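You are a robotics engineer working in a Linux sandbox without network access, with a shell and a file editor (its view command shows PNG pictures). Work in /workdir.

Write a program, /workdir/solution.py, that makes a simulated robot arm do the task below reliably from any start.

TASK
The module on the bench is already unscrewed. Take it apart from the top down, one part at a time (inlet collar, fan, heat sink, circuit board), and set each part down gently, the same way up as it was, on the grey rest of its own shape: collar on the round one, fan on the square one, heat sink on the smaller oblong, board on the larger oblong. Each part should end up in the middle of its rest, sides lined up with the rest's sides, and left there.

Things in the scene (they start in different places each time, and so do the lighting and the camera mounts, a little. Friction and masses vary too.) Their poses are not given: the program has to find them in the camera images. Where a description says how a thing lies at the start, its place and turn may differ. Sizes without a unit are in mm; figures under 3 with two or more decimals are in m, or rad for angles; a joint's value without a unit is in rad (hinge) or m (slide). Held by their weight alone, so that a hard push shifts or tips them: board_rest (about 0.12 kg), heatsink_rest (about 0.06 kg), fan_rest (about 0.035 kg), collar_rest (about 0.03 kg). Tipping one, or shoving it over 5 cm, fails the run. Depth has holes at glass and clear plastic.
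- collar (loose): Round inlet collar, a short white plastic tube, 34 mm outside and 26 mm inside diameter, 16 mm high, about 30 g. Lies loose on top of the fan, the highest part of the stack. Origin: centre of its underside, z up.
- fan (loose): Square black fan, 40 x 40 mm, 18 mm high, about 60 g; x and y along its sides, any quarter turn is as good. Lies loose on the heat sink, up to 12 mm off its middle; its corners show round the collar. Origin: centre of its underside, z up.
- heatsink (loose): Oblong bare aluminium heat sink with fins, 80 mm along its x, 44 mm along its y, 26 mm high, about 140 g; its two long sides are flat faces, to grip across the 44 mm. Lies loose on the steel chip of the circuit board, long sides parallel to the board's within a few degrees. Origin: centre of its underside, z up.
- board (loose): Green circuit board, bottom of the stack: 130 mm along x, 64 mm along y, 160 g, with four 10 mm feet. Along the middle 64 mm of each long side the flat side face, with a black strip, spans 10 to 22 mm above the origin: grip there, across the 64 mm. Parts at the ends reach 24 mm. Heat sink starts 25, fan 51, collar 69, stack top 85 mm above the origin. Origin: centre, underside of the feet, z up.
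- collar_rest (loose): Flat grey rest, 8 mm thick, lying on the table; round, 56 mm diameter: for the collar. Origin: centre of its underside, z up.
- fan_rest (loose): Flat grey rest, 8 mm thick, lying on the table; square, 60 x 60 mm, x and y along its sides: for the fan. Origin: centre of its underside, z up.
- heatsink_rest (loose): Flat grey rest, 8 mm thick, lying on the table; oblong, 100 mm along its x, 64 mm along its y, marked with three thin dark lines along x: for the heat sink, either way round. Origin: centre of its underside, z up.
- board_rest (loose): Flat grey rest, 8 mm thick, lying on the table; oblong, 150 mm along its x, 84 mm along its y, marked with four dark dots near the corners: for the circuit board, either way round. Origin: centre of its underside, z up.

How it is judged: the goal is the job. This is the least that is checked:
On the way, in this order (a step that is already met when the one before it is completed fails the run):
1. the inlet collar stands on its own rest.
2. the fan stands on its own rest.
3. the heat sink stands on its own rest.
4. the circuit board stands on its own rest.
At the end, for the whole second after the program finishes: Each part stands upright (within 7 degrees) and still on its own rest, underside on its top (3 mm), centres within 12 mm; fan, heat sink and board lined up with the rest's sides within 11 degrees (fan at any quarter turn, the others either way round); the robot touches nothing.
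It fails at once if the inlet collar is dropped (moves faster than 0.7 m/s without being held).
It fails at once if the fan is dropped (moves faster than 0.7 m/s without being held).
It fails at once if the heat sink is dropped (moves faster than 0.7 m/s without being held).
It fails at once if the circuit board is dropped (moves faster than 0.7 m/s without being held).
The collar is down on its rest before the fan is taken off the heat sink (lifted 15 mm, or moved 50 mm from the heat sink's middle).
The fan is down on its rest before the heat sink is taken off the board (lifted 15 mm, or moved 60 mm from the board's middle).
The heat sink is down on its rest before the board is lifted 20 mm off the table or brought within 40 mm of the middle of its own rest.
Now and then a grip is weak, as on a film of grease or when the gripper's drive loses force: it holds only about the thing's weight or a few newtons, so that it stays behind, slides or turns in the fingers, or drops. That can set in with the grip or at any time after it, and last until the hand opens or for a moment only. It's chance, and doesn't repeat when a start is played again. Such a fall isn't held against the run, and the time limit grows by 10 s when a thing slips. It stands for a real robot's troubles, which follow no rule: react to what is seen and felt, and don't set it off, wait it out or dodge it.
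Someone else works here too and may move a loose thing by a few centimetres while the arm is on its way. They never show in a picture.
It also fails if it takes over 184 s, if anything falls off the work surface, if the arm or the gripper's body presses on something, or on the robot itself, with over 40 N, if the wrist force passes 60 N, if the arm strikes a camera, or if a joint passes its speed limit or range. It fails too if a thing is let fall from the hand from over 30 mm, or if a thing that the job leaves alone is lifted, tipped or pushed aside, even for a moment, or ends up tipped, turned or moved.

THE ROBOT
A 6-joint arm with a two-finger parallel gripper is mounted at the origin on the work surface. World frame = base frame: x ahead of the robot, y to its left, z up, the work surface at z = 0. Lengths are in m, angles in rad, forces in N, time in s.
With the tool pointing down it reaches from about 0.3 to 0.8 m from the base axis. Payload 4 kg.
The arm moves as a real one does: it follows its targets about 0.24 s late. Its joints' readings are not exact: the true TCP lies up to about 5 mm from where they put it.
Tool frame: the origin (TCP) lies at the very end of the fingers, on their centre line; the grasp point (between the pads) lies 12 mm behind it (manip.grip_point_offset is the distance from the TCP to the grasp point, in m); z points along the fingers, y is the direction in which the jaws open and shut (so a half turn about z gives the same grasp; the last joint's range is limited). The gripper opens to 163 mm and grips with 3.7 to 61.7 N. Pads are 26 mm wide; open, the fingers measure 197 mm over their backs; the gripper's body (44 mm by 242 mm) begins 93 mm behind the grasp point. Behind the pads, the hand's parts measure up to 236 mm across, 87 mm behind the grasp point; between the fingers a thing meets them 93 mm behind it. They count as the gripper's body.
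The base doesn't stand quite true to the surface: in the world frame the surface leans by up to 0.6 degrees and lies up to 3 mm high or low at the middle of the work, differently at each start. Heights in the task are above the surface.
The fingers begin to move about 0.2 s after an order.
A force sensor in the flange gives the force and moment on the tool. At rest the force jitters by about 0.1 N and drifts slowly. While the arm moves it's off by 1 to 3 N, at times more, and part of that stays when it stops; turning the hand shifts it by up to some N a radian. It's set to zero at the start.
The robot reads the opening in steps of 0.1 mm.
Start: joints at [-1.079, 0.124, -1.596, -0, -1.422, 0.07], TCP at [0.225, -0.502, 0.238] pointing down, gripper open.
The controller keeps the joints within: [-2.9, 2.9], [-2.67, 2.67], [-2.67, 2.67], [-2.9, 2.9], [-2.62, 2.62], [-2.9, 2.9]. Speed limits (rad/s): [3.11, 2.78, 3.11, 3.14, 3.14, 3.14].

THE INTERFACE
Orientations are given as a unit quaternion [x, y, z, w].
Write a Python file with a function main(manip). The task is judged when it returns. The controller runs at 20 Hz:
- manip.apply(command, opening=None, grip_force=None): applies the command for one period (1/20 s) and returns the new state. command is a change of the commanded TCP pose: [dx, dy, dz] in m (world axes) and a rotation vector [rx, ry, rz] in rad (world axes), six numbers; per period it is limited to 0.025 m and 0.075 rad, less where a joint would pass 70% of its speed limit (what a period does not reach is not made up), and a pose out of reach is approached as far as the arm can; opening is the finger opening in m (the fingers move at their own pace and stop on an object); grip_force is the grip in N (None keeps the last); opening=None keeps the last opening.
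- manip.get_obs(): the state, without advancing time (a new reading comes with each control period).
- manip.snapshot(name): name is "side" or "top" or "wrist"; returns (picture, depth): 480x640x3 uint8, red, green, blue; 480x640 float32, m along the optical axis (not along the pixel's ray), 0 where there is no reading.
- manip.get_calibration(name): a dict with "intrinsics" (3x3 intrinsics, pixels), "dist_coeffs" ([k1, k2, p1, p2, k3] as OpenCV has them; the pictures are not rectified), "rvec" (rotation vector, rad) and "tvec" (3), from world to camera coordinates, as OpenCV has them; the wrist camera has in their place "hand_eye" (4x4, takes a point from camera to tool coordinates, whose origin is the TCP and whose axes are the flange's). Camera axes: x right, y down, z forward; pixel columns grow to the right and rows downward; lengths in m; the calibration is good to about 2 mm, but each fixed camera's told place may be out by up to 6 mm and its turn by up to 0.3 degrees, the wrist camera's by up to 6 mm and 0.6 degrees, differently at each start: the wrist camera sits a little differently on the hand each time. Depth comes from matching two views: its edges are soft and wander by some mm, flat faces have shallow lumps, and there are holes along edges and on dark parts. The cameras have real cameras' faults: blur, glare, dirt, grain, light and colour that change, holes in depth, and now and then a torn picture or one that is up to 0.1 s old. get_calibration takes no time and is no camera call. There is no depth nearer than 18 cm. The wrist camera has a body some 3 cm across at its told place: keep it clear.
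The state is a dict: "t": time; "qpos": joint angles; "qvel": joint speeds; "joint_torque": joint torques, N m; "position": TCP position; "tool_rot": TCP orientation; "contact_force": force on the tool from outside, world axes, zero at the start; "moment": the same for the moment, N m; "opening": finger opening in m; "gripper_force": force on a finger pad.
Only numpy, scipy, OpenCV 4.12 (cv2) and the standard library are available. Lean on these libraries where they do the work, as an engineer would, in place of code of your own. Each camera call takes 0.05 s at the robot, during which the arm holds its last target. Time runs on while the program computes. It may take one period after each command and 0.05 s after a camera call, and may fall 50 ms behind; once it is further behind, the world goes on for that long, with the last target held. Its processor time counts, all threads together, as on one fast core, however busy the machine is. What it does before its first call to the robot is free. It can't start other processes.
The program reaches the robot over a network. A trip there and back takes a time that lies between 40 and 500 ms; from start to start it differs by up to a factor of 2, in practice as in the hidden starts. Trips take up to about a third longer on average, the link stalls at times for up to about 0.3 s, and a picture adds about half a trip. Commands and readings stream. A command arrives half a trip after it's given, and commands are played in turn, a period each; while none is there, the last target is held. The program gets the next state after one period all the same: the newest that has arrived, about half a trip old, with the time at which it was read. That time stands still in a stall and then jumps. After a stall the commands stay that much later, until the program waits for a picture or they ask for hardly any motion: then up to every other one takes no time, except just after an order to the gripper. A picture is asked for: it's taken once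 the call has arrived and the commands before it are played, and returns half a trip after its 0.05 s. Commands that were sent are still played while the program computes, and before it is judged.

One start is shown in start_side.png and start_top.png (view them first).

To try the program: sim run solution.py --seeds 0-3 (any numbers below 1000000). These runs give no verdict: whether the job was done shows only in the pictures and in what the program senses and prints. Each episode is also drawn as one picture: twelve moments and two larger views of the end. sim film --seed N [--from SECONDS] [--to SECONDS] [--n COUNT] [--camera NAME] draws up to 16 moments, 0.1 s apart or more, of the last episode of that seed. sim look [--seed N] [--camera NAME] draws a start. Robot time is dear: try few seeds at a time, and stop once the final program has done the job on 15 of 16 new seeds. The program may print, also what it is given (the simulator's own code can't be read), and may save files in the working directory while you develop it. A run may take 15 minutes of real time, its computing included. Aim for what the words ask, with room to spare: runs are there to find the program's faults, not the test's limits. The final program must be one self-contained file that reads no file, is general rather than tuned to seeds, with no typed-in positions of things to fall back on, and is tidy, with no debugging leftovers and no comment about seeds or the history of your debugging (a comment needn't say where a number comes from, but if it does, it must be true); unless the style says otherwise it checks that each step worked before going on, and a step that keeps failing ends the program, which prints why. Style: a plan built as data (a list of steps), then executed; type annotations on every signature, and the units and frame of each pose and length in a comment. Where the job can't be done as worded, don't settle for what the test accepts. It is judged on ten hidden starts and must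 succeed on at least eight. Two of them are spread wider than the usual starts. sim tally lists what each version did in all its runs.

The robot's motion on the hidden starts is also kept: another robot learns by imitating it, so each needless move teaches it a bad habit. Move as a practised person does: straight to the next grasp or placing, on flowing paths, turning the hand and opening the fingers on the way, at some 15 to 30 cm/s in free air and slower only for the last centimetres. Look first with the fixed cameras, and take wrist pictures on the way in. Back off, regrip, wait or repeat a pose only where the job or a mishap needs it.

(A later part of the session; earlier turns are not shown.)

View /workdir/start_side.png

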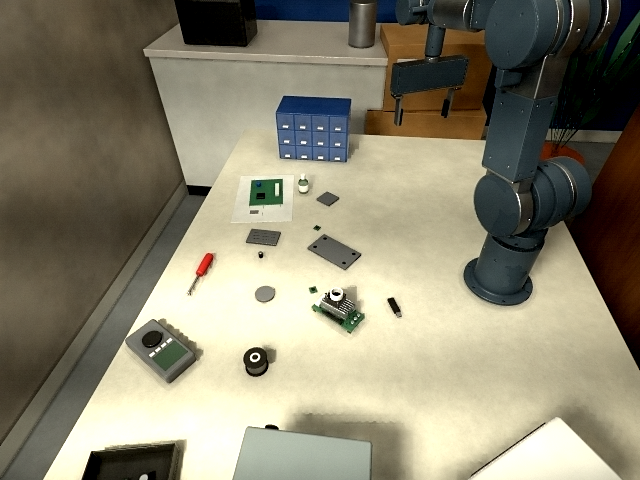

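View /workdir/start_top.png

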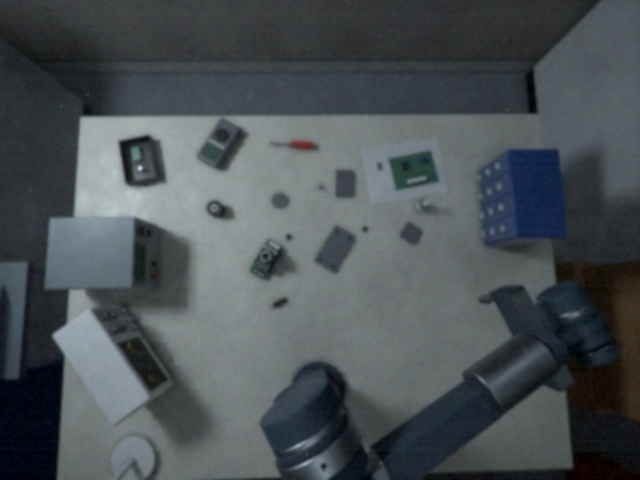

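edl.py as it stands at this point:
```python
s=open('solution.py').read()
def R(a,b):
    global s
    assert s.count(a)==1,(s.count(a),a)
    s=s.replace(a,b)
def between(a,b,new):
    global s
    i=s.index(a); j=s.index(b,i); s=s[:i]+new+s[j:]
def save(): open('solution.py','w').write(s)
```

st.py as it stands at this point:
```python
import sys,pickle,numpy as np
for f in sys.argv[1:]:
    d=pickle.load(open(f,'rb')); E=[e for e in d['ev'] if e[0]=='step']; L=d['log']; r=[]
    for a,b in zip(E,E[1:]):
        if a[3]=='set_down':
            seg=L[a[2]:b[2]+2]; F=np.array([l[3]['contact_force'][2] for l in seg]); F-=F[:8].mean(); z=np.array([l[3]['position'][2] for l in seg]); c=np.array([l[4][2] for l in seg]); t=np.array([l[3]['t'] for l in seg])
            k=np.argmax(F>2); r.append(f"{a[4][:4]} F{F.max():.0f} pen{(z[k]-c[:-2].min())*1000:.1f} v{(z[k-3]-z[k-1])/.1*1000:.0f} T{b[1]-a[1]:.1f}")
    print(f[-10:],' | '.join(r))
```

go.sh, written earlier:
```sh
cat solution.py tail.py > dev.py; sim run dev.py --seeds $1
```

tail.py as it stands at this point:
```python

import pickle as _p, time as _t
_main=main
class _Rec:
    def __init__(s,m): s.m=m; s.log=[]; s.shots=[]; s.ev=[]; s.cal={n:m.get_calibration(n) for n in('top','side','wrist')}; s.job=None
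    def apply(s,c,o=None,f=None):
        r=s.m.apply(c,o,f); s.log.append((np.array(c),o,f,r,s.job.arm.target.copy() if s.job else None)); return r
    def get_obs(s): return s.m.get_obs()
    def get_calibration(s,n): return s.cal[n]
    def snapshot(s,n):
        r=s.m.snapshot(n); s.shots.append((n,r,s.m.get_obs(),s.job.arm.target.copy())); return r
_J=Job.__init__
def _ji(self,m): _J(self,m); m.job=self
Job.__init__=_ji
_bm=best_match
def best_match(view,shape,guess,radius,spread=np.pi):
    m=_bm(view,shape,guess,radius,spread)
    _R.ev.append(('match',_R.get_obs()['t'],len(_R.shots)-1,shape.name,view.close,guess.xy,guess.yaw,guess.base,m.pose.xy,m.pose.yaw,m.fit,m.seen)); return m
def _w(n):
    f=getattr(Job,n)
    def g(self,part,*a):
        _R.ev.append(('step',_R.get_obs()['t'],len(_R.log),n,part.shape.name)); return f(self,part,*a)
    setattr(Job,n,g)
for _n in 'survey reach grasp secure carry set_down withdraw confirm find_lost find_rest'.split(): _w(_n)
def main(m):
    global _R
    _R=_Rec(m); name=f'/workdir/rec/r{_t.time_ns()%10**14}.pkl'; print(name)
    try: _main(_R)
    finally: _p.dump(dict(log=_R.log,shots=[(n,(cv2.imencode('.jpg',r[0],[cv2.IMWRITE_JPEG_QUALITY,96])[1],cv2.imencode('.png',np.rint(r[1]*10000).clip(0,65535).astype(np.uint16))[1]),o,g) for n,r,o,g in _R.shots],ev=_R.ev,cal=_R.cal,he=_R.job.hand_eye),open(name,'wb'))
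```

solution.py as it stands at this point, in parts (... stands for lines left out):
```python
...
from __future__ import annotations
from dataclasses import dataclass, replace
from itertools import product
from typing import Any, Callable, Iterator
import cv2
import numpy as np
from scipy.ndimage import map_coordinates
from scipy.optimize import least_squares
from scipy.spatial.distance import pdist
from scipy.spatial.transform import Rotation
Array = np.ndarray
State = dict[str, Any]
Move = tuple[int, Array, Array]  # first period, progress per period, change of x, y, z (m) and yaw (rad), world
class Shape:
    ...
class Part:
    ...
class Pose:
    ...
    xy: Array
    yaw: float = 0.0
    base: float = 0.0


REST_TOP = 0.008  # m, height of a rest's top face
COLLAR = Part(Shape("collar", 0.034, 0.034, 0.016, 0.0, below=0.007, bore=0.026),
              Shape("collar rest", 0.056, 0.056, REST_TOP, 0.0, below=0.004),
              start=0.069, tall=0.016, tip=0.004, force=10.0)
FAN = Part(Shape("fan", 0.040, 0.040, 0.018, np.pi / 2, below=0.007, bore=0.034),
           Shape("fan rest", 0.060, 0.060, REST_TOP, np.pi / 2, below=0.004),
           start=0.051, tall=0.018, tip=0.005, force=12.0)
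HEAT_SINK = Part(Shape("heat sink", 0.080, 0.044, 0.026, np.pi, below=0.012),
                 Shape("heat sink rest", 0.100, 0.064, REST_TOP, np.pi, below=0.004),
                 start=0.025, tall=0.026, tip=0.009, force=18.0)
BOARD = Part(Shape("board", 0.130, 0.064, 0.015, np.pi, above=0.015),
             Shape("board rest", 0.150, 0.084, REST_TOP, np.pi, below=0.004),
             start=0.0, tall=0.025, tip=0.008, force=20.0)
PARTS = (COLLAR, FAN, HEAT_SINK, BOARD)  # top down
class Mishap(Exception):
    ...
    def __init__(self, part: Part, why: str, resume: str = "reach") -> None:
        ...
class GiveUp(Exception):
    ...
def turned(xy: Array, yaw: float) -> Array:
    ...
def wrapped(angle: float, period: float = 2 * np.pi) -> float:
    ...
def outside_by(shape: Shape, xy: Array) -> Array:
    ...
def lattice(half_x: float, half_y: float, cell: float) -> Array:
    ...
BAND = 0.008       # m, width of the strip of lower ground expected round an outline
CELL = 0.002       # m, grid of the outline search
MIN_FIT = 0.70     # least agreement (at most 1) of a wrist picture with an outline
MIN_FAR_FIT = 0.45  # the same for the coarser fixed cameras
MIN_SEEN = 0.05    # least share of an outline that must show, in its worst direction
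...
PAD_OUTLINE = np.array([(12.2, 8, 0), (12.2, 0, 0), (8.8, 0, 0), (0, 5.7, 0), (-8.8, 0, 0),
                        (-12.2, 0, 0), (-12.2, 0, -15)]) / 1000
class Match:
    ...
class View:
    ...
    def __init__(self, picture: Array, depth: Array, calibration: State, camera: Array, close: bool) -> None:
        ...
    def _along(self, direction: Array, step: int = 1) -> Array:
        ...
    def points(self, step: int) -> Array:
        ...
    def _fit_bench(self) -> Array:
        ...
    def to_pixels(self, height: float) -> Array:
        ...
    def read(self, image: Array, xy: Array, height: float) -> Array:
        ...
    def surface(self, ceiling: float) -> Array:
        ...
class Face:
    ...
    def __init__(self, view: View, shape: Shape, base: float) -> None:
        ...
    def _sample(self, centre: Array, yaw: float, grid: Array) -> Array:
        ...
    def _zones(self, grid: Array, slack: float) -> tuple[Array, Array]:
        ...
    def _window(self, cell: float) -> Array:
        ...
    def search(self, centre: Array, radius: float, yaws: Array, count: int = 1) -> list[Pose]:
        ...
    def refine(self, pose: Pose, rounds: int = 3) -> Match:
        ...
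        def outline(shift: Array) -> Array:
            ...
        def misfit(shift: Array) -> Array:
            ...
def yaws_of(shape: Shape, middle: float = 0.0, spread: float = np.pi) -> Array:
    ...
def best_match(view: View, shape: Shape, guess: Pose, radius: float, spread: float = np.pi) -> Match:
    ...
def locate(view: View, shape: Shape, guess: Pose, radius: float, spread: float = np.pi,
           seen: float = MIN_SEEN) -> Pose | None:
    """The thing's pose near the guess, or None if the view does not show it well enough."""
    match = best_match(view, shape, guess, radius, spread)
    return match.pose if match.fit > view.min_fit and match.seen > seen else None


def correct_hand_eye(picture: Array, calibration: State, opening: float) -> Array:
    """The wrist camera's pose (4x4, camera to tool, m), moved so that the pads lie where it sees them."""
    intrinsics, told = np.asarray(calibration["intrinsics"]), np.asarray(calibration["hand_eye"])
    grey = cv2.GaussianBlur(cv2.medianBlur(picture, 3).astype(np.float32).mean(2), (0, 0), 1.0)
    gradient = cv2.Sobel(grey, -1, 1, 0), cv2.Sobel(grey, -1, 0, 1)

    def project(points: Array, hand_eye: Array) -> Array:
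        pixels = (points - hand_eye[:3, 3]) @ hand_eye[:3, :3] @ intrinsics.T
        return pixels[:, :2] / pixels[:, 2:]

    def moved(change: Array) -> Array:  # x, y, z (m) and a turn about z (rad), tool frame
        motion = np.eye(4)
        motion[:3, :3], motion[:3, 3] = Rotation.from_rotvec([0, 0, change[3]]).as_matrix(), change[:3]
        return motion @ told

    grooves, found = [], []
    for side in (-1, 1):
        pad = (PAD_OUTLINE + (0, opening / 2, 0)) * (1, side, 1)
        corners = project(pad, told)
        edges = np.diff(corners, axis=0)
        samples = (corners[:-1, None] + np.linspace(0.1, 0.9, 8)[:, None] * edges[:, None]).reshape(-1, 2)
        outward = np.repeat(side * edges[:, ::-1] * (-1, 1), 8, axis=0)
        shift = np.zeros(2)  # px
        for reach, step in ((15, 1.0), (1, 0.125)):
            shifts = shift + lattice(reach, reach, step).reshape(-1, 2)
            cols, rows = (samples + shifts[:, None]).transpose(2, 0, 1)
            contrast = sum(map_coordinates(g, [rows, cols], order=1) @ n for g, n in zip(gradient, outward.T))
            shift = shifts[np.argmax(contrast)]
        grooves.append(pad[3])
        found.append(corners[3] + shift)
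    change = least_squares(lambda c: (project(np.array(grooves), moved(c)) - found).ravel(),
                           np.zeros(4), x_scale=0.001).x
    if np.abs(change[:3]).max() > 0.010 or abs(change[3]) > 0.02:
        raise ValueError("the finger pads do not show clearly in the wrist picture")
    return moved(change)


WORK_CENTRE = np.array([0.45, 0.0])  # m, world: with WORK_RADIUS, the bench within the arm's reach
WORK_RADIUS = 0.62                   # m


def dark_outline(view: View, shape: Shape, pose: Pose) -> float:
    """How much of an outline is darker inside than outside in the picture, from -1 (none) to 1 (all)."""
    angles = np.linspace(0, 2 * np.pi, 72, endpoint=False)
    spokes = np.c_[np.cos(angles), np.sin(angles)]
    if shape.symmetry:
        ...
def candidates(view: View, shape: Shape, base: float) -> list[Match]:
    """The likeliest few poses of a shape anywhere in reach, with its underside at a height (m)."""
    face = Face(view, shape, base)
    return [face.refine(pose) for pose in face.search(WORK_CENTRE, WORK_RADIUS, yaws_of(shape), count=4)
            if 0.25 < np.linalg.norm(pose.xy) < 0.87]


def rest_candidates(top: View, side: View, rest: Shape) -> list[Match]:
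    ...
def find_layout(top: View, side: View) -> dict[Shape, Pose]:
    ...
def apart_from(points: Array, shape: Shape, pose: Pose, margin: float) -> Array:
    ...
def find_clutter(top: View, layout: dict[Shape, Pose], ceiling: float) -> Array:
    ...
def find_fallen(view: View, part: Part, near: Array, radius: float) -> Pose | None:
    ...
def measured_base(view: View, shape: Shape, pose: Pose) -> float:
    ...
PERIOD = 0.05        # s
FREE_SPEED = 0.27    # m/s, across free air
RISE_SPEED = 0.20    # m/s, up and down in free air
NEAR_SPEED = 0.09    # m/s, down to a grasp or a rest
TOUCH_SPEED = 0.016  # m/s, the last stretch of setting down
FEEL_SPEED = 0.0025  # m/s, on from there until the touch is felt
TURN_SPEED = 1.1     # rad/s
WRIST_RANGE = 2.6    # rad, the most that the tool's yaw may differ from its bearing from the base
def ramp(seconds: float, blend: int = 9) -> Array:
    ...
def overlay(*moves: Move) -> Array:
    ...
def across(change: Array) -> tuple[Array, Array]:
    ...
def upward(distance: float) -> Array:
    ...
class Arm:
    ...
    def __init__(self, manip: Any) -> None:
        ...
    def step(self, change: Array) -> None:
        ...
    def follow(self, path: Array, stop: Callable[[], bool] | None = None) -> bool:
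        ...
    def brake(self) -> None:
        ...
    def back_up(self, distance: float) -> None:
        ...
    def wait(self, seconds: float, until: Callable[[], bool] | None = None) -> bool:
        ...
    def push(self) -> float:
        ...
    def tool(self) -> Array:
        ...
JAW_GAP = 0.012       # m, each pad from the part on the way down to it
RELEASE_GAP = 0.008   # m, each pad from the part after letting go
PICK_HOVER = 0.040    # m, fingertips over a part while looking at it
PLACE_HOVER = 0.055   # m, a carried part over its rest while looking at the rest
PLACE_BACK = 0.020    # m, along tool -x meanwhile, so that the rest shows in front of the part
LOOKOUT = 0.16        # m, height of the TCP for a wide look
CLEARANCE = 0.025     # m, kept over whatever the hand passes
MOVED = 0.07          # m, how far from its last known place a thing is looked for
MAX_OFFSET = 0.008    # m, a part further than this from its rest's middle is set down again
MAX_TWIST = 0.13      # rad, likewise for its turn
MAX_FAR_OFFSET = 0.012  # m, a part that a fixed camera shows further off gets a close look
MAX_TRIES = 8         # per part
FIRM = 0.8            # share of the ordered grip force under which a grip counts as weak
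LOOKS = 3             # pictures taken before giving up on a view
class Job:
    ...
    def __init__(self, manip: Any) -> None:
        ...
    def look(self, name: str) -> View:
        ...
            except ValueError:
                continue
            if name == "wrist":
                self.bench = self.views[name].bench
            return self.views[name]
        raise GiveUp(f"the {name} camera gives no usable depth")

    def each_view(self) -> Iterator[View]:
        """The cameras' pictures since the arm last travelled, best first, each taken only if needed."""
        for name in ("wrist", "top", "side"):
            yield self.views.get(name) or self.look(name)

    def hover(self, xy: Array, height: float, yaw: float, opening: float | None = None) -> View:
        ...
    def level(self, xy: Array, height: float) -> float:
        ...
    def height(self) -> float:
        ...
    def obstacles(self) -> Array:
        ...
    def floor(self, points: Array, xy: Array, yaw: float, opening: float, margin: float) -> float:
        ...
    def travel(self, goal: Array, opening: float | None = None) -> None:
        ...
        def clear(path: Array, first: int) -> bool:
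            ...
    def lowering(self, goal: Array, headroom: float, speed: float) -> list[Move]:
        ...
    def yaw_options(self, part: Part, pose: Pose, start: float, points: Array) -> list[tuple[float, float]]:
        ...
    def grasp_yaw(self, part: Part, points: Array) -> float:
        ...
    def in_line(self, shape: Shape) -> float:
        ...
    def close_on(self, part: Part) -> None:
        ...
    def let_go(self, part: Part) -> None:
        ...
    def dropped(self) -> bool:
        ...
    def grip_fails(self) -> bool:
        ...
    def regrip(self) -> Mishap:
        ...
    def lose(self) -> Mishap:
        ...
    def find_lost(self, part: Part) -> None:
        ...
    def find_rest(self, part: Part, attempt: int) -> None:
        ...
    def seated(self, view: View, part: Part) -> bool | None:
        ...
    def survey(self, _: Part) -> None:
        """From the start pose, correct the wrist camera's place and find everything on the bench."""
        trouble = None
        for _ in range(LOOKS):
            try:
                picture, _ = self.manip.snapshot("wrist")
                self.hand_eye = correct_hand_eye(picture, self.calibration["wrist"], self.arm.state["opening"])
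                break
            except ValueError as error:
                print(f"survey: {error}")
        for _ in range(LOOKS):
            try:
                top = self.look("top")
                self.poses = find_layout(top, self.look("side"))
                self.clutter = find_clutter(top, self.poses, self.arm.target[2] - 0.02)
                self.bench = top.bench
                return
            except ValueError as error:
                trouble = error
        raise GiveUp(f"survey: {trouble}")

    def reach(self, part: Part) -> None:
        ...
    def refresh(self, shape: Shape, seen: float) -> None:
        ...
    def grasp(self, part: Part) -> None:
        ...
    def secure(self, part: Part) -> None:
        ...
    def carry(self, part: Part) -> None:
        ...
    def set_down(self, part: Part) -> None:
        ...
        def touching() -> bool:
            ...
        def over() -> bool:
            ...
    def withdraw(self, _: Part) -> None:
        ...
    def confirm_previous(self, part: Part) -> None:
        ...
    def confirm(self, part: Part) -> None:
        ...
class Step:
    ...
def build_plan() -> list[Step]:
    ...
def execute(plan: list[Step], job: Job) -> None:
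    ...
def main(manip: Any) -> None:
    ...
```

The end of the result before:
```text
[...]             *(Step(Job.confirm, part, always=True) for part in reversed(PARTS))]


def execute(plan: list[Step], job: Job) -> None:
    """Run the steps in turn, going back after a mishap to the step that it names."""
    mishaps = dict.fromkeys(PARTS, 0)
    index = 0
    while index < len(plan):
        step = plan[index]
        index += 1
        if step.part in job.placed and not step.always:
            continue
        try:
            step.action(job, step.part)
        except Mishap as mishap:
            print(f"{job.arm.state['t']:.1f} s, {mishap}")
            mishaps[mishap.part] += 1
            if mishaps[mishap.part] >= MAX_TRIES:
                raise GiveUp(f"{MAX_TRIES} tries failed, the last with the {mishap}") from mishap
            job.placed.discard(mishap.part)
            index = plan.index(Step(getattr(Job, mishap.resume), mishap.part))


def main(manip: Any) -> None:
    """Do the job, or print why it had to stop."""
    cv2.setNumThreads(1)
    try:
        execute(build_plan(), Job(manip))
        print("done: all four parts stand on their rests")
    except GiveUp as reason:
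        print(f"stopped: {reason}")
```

```bash
cd /workdir; cat > ed7.py <<'E'
from edl import *
between("        trouble = None\n        for _ in range(LOOKS):\n            try:\n                picture","        for _ in range(LOOKS):\n            try:\n                top =",'''        self.calibrate_wrist()
        trouble = None
''')
R('''    def each_view(''','''    def calibrate_wrist(self) -> None:
        """Correct the wrist camera's place from the pads, once two pictures agree (one may be torn)."""
        found: list[Array] = []
        for _ in range(LOOKS + 1):
            picture, _ = self.manip.snapshot("wrist")
            hand_eye = correct_hand_eye(picture, self.calibration["wrist"], self.arm.state["opening"])
            if hand_eye is None:
                continue
            if any(np.linalg.norm((hand_eye - other)[:3, 3]) < 0.001 for other in found):
                self.hand_eye = hand_eye
                return
            found.append(hand_eye)
        print("the pads do not show clearly: the wrist camera's told place is used")

    def each_view(''')
R('''opening: float) -> Array:
    """The wrist camera's pose (4x4, camera to tool, m), moved so that the pads lie where it sees them."""''','''opening: float) -> Array | None:
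    """The wrist camera's pose (4x4, camera to tool, m) that puts the pads where it sees them, if plausible."""''')
between("    if np.abs(change[:3]).max() > 0.010","\n\nWORK_CENTRE",'''    return moved(change) if np.abs(change[:3]).max() < 0.011 and abs(change[3]) < 0.025 else None
''')
save()
E
python3 ed7.py; cat > t3.py <<'E'
import glob,pickle,numpy as np,off,solution as S
from itertools import product
for f,T in (('34128982387',4.5),('34144343556',8.3),('07154416534',8.8),('08463300506',4.2),('90203254434',4.1)):
    d=pickle.load(open(glob.glob(f'rec/*{f}*')[0],'rb')); p=[l[3]['position'] for l in d['log'] if l[3]['t']>=T][0]
    e=[e for e in d['ev'] if e[0]=='match' and e[3]=='collar rest' and e[10]>.9][-1]; print(f,p,e[8],np.linalg.norm(p-[*e[8],0]))
for f,(top,side) in off.starts():
    L=S.find_layout(top,side); C=[S.rest_candidates(top,side,p.rest) for p in S.PARTS]
    tot=sorted([sum(m.fit for m in c) for c in product(*C) if S.pdist([L[S.BOARD.shape].xy,*(m.pose.xy for m in c)]).min()>.05])[::-1]
    print(f[-10:],'margin %.2f'%(tot[0]-tot[1] if len(tot)>1 else 9),'min %.2f'%min(max(m.fit for m in c) for c in C),[len(c) for c in C])
for f in sorted(glob.glob('rec/*')):
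    d=pickle.load(open(f,'rb')); print(((d['he']-d['cal']['wrist']['hand_eye'])[:3,3]*1000).round(1),end='')
E
python3 t3.py; sed -i 's/withdraw confirm/withdraw confirm_previous confirm/' tail.py; sed -i 's/if i<3:/if i<4:/' rep.py; bash go.sh 14-19; python3 st.py $(ls -t rec/*|head -6)
```

```text
34128982387 [ 0.396 -0.069  0.174] [0.458 0.009] 0.19979195632351957
34144343556 [0.413 0.001 0.088] [0.403 0.317] 0.32819102200658834
07154416534 [0.549 0.075 0.081] [0.505 0.249] 0.19704481427278264
08463300506 [ 0.425 -0.191  0.157] [ 0.504 -0.201] 0.17626341678337182
90203254434 [ 0.508 -0.192  0.142] [0.51  0.018] 0.25364735912619896
888141.pkl margin 0.70 min 0.68 [4, 4, 4, 4]
957846.pkl margin 0.37 min 0.73 [4, 4, 4, 3]
813715.pkl margin 0.50 min 0.72 [4, 4, 3, 3]
373131.pkl margin 0.19 min 0.79 [3, 4, 4, 4]
319292.pkl margin 0.23 min 0.77 [4, 4, 4, 3]
980185.pkl margin 0.31 min 0.82 [3, 4, 4, 3]
836962.pkl margin 0.74 min 0.68 [4, 4, 4, 4]
899311.pkl margin 0.39 min 0.71 [4, 4, 4, 3]
358139.pkl margin 0.55 min 0.70 [4, 4, 3, 3]
287679.pkl margin 0.75 min 0.68 [4, 4, 4, 4]
385117.pkl margin 0.55 min 0.70 [4, 4, 3, 3]
982387.pkl margin 0.18 min 0.78 [3, 4, 4, 4]
343556.pkl margin 0.42 min 0.71 [4, 4, 4, 3]
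185818.pkl margin 0.16 min 0.76 [4, 4, 4, 3]
334718.pkl margin 0.17 min 0.79 [4, 4, 4, 3]
988678.pkl margin 0.28 min 0.84 [3, 4, 4, 3]
791068.pkl margin 0.26 min 0.79 [4, 4, 3, 3]
416534.pkl margin 0.46 min 0.71 [4, 4, 4, 3]
300506.pkl margin 0.37 min 0.51 [3, 3, 4, 3]
421782.pkl margin 0.45 min 0.80 [4, 3, 4, 3]
945138.pkl margin 0.46 min 0.73 [4, 4, 4, 3]
408304.pkl margin 0.29 min 0.71 [4, 4, 3, 3]
254434.pkl margin 0.15 min 0.79 [3, 4, 3, 3]
[ 2.6 -0.7  2.2][-1.   0.4  3.2][1.7 4.4 1.6][ 2.6 -0.7  2.2][1.7 4.4 1.6][ 3.5 -1.5  0.1][-1.   0.4  3.2][-0.4  1.8  2.2][-5.3 -1.8 -1.3][-2.2  0.5 -3.4][-0.5 -1.4  4.9][0.6 1.  2.4][-1.1 -2.7  2.1][ 2.4  4.4 -1.9][-2.7  0.7  4.3][ 3.8 -2.7 -0.5][-1.  -3.7  3.6]seed 14: ran (51.69 s, 1.51 s of it while the program computed)
  peaks (forces smoothed over 0.04 s; joint_speed as a share of its limit): {'wrist_N': 13.36, 'joint_speed': 0.39}
  printed:
    /workdir/rec/r22547842547557.pkl
    19.4 s, fan: the grip is weak
    board: 2.1 mm and 0.4 deg off its rest's middle
    heat sink: 3.8 mm and -0.9 deg off its rest's middle
    fan: 1.3 mm and 0.9 deg off its rest's middle
    collar: 1.3 mm and 0.0 deg off its rest's middle
    done: all four parts stand on their rests
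seed 15: ran (46.01 s, 1.48 s of it while the program computed)
  peaks (forces smoothed over 0.04 s; joint_speed as a share of its limit): {'wrist_N': 13.08, 'joint_speed': 0.46}
  printed:
    /workdir/rec/r22547804323260.pkl
    fan: 2.9 mm and -0.3 deg off its rest's middle
    board: 2.9 mm and 1.0 deg off its rest's middle
    heat sink: 0.8 mm and -0.6 deg off its rest's middle
    fan: 2.1 mm and -0.1 deg off its rest's middle
    done: all four parts stand on their rests
seed 16: ran (49.21 s, 1.47 s of it while the program computed)
  peaks (forces smoothed over 0.04 s; joint_speed as a share of its limit): {'wrist_N': 20.07, 'joint_speed': 0.35}; upsets: ['collar_rest was moved 20 mm at 5.3 s']
  printed:
    /workdir/rec/r22547777236771.pkl
    board: 2.4 mm and -1.2 deg off its rest's middle
    heat sink: 3.7 mm and 0.7 deg off its rest's middle
    collar: 0.9 mm and 0.0 deg off its rest's middle
    done: all four parts stand on their rests
seed 17: ran (49.55 s, 1.59 s of it while the program computed)
  peaks (forces smoothed over 0.04 s; joint_speed as a share of its limit): {'wrist_N': 11.0, 'joint_speed': 0.47}
  printed:
    /workdir/rec/r22547714391935.pkl
    13.6 s, collar: it did not touch down where expected
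    collar: 1.8 mm and 0.0 deg off its rest's middle
    29.6 s, heat sink: the grip is weak
    board: 2.9 mm and 0.4 deg off its rest's middle
    collar: 1.7 mm and 0.0 deg off its rest's middle
    done: all four parts stand on their rests
seed 18: ran (47.03 s, 1.48 s of it while the program computed)
  peaks (forces smoothed over 0.04 s; joint_speed as a share of its limit): {'wrist_N': 20.27, 'joint_speed': 0.32}; upsets: ['collar_rest was moved 35 mm at 9.8 s']
  printed:
    /workdir/rec/r22585337325512.pkl
    board: 1.9 mm and 0.1 deg off its rest's middle
    done: all four parts stand on their rests
seed 19: stopped at 6.80 s: the force at the wrist passed 60 N (6.8 s, 1.07 s of it while the program computed)
  peaks (forces smoothed over 0.04 s; joint_speed as a share of its limit): {'wrist_N': 63.25, 'joint_speed': 0.3}
  printed:
    /workdir/rec/r22588618540147.pkl
seed 14 drawn, picture: /workdir/pics/film_33_14.png
seed 15 drawn, picture: /workdir/pics/film_33_15.png
seed 16 drawn, picture: /workdir/pics/film_33_16.png
seed 17 drawn, picture: /workdir/pics/film_33_17.png
seed 18 drawn, picture: /workdir/pics/film_33_18.png
seed 19 drawn, picture: /workdir/pics/film_33_19.png
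6 run
325512.pkl coll F9 pen1.9 v3 T3.4 | fan F21 pen2.8 v13 T2.5 | heat F11 pen1.9 v3 T3.5 | boar F9 pen2.0 v3 T3.2
540147.pkl 
391935.pkl coll F2 pen57.9 v-0 T4.2 | fan F2 pen1.2 v3 T3.7 | heat F13 pen1.4 v3 T3.6 | boar F11 pen1.4 v3 T3.3
547557.pkl coll F14 pen2.0 v2 T3.5 | fan F10 pen2.0 v3 T3.6 | heat F14 pen2.1 v2 T3.6 | boar F14 pen2.3 v3 T3.1
236771.pkl coll F20 pen2.4 v6 T2.8 | fan F18 pen2.1 v3 T3.2 | heat F11 pen2.3 v3 T3.3 | boar F11 pen2.1 v2 T3.8
323260.pkl coll F13 pen1.5 v3 T3.0 | fan F11 pen1.5 v3 T3.1 | heat F10 pen1.5 v3 T3.3 | boar F11 pen1.5 v3 T3.2
```

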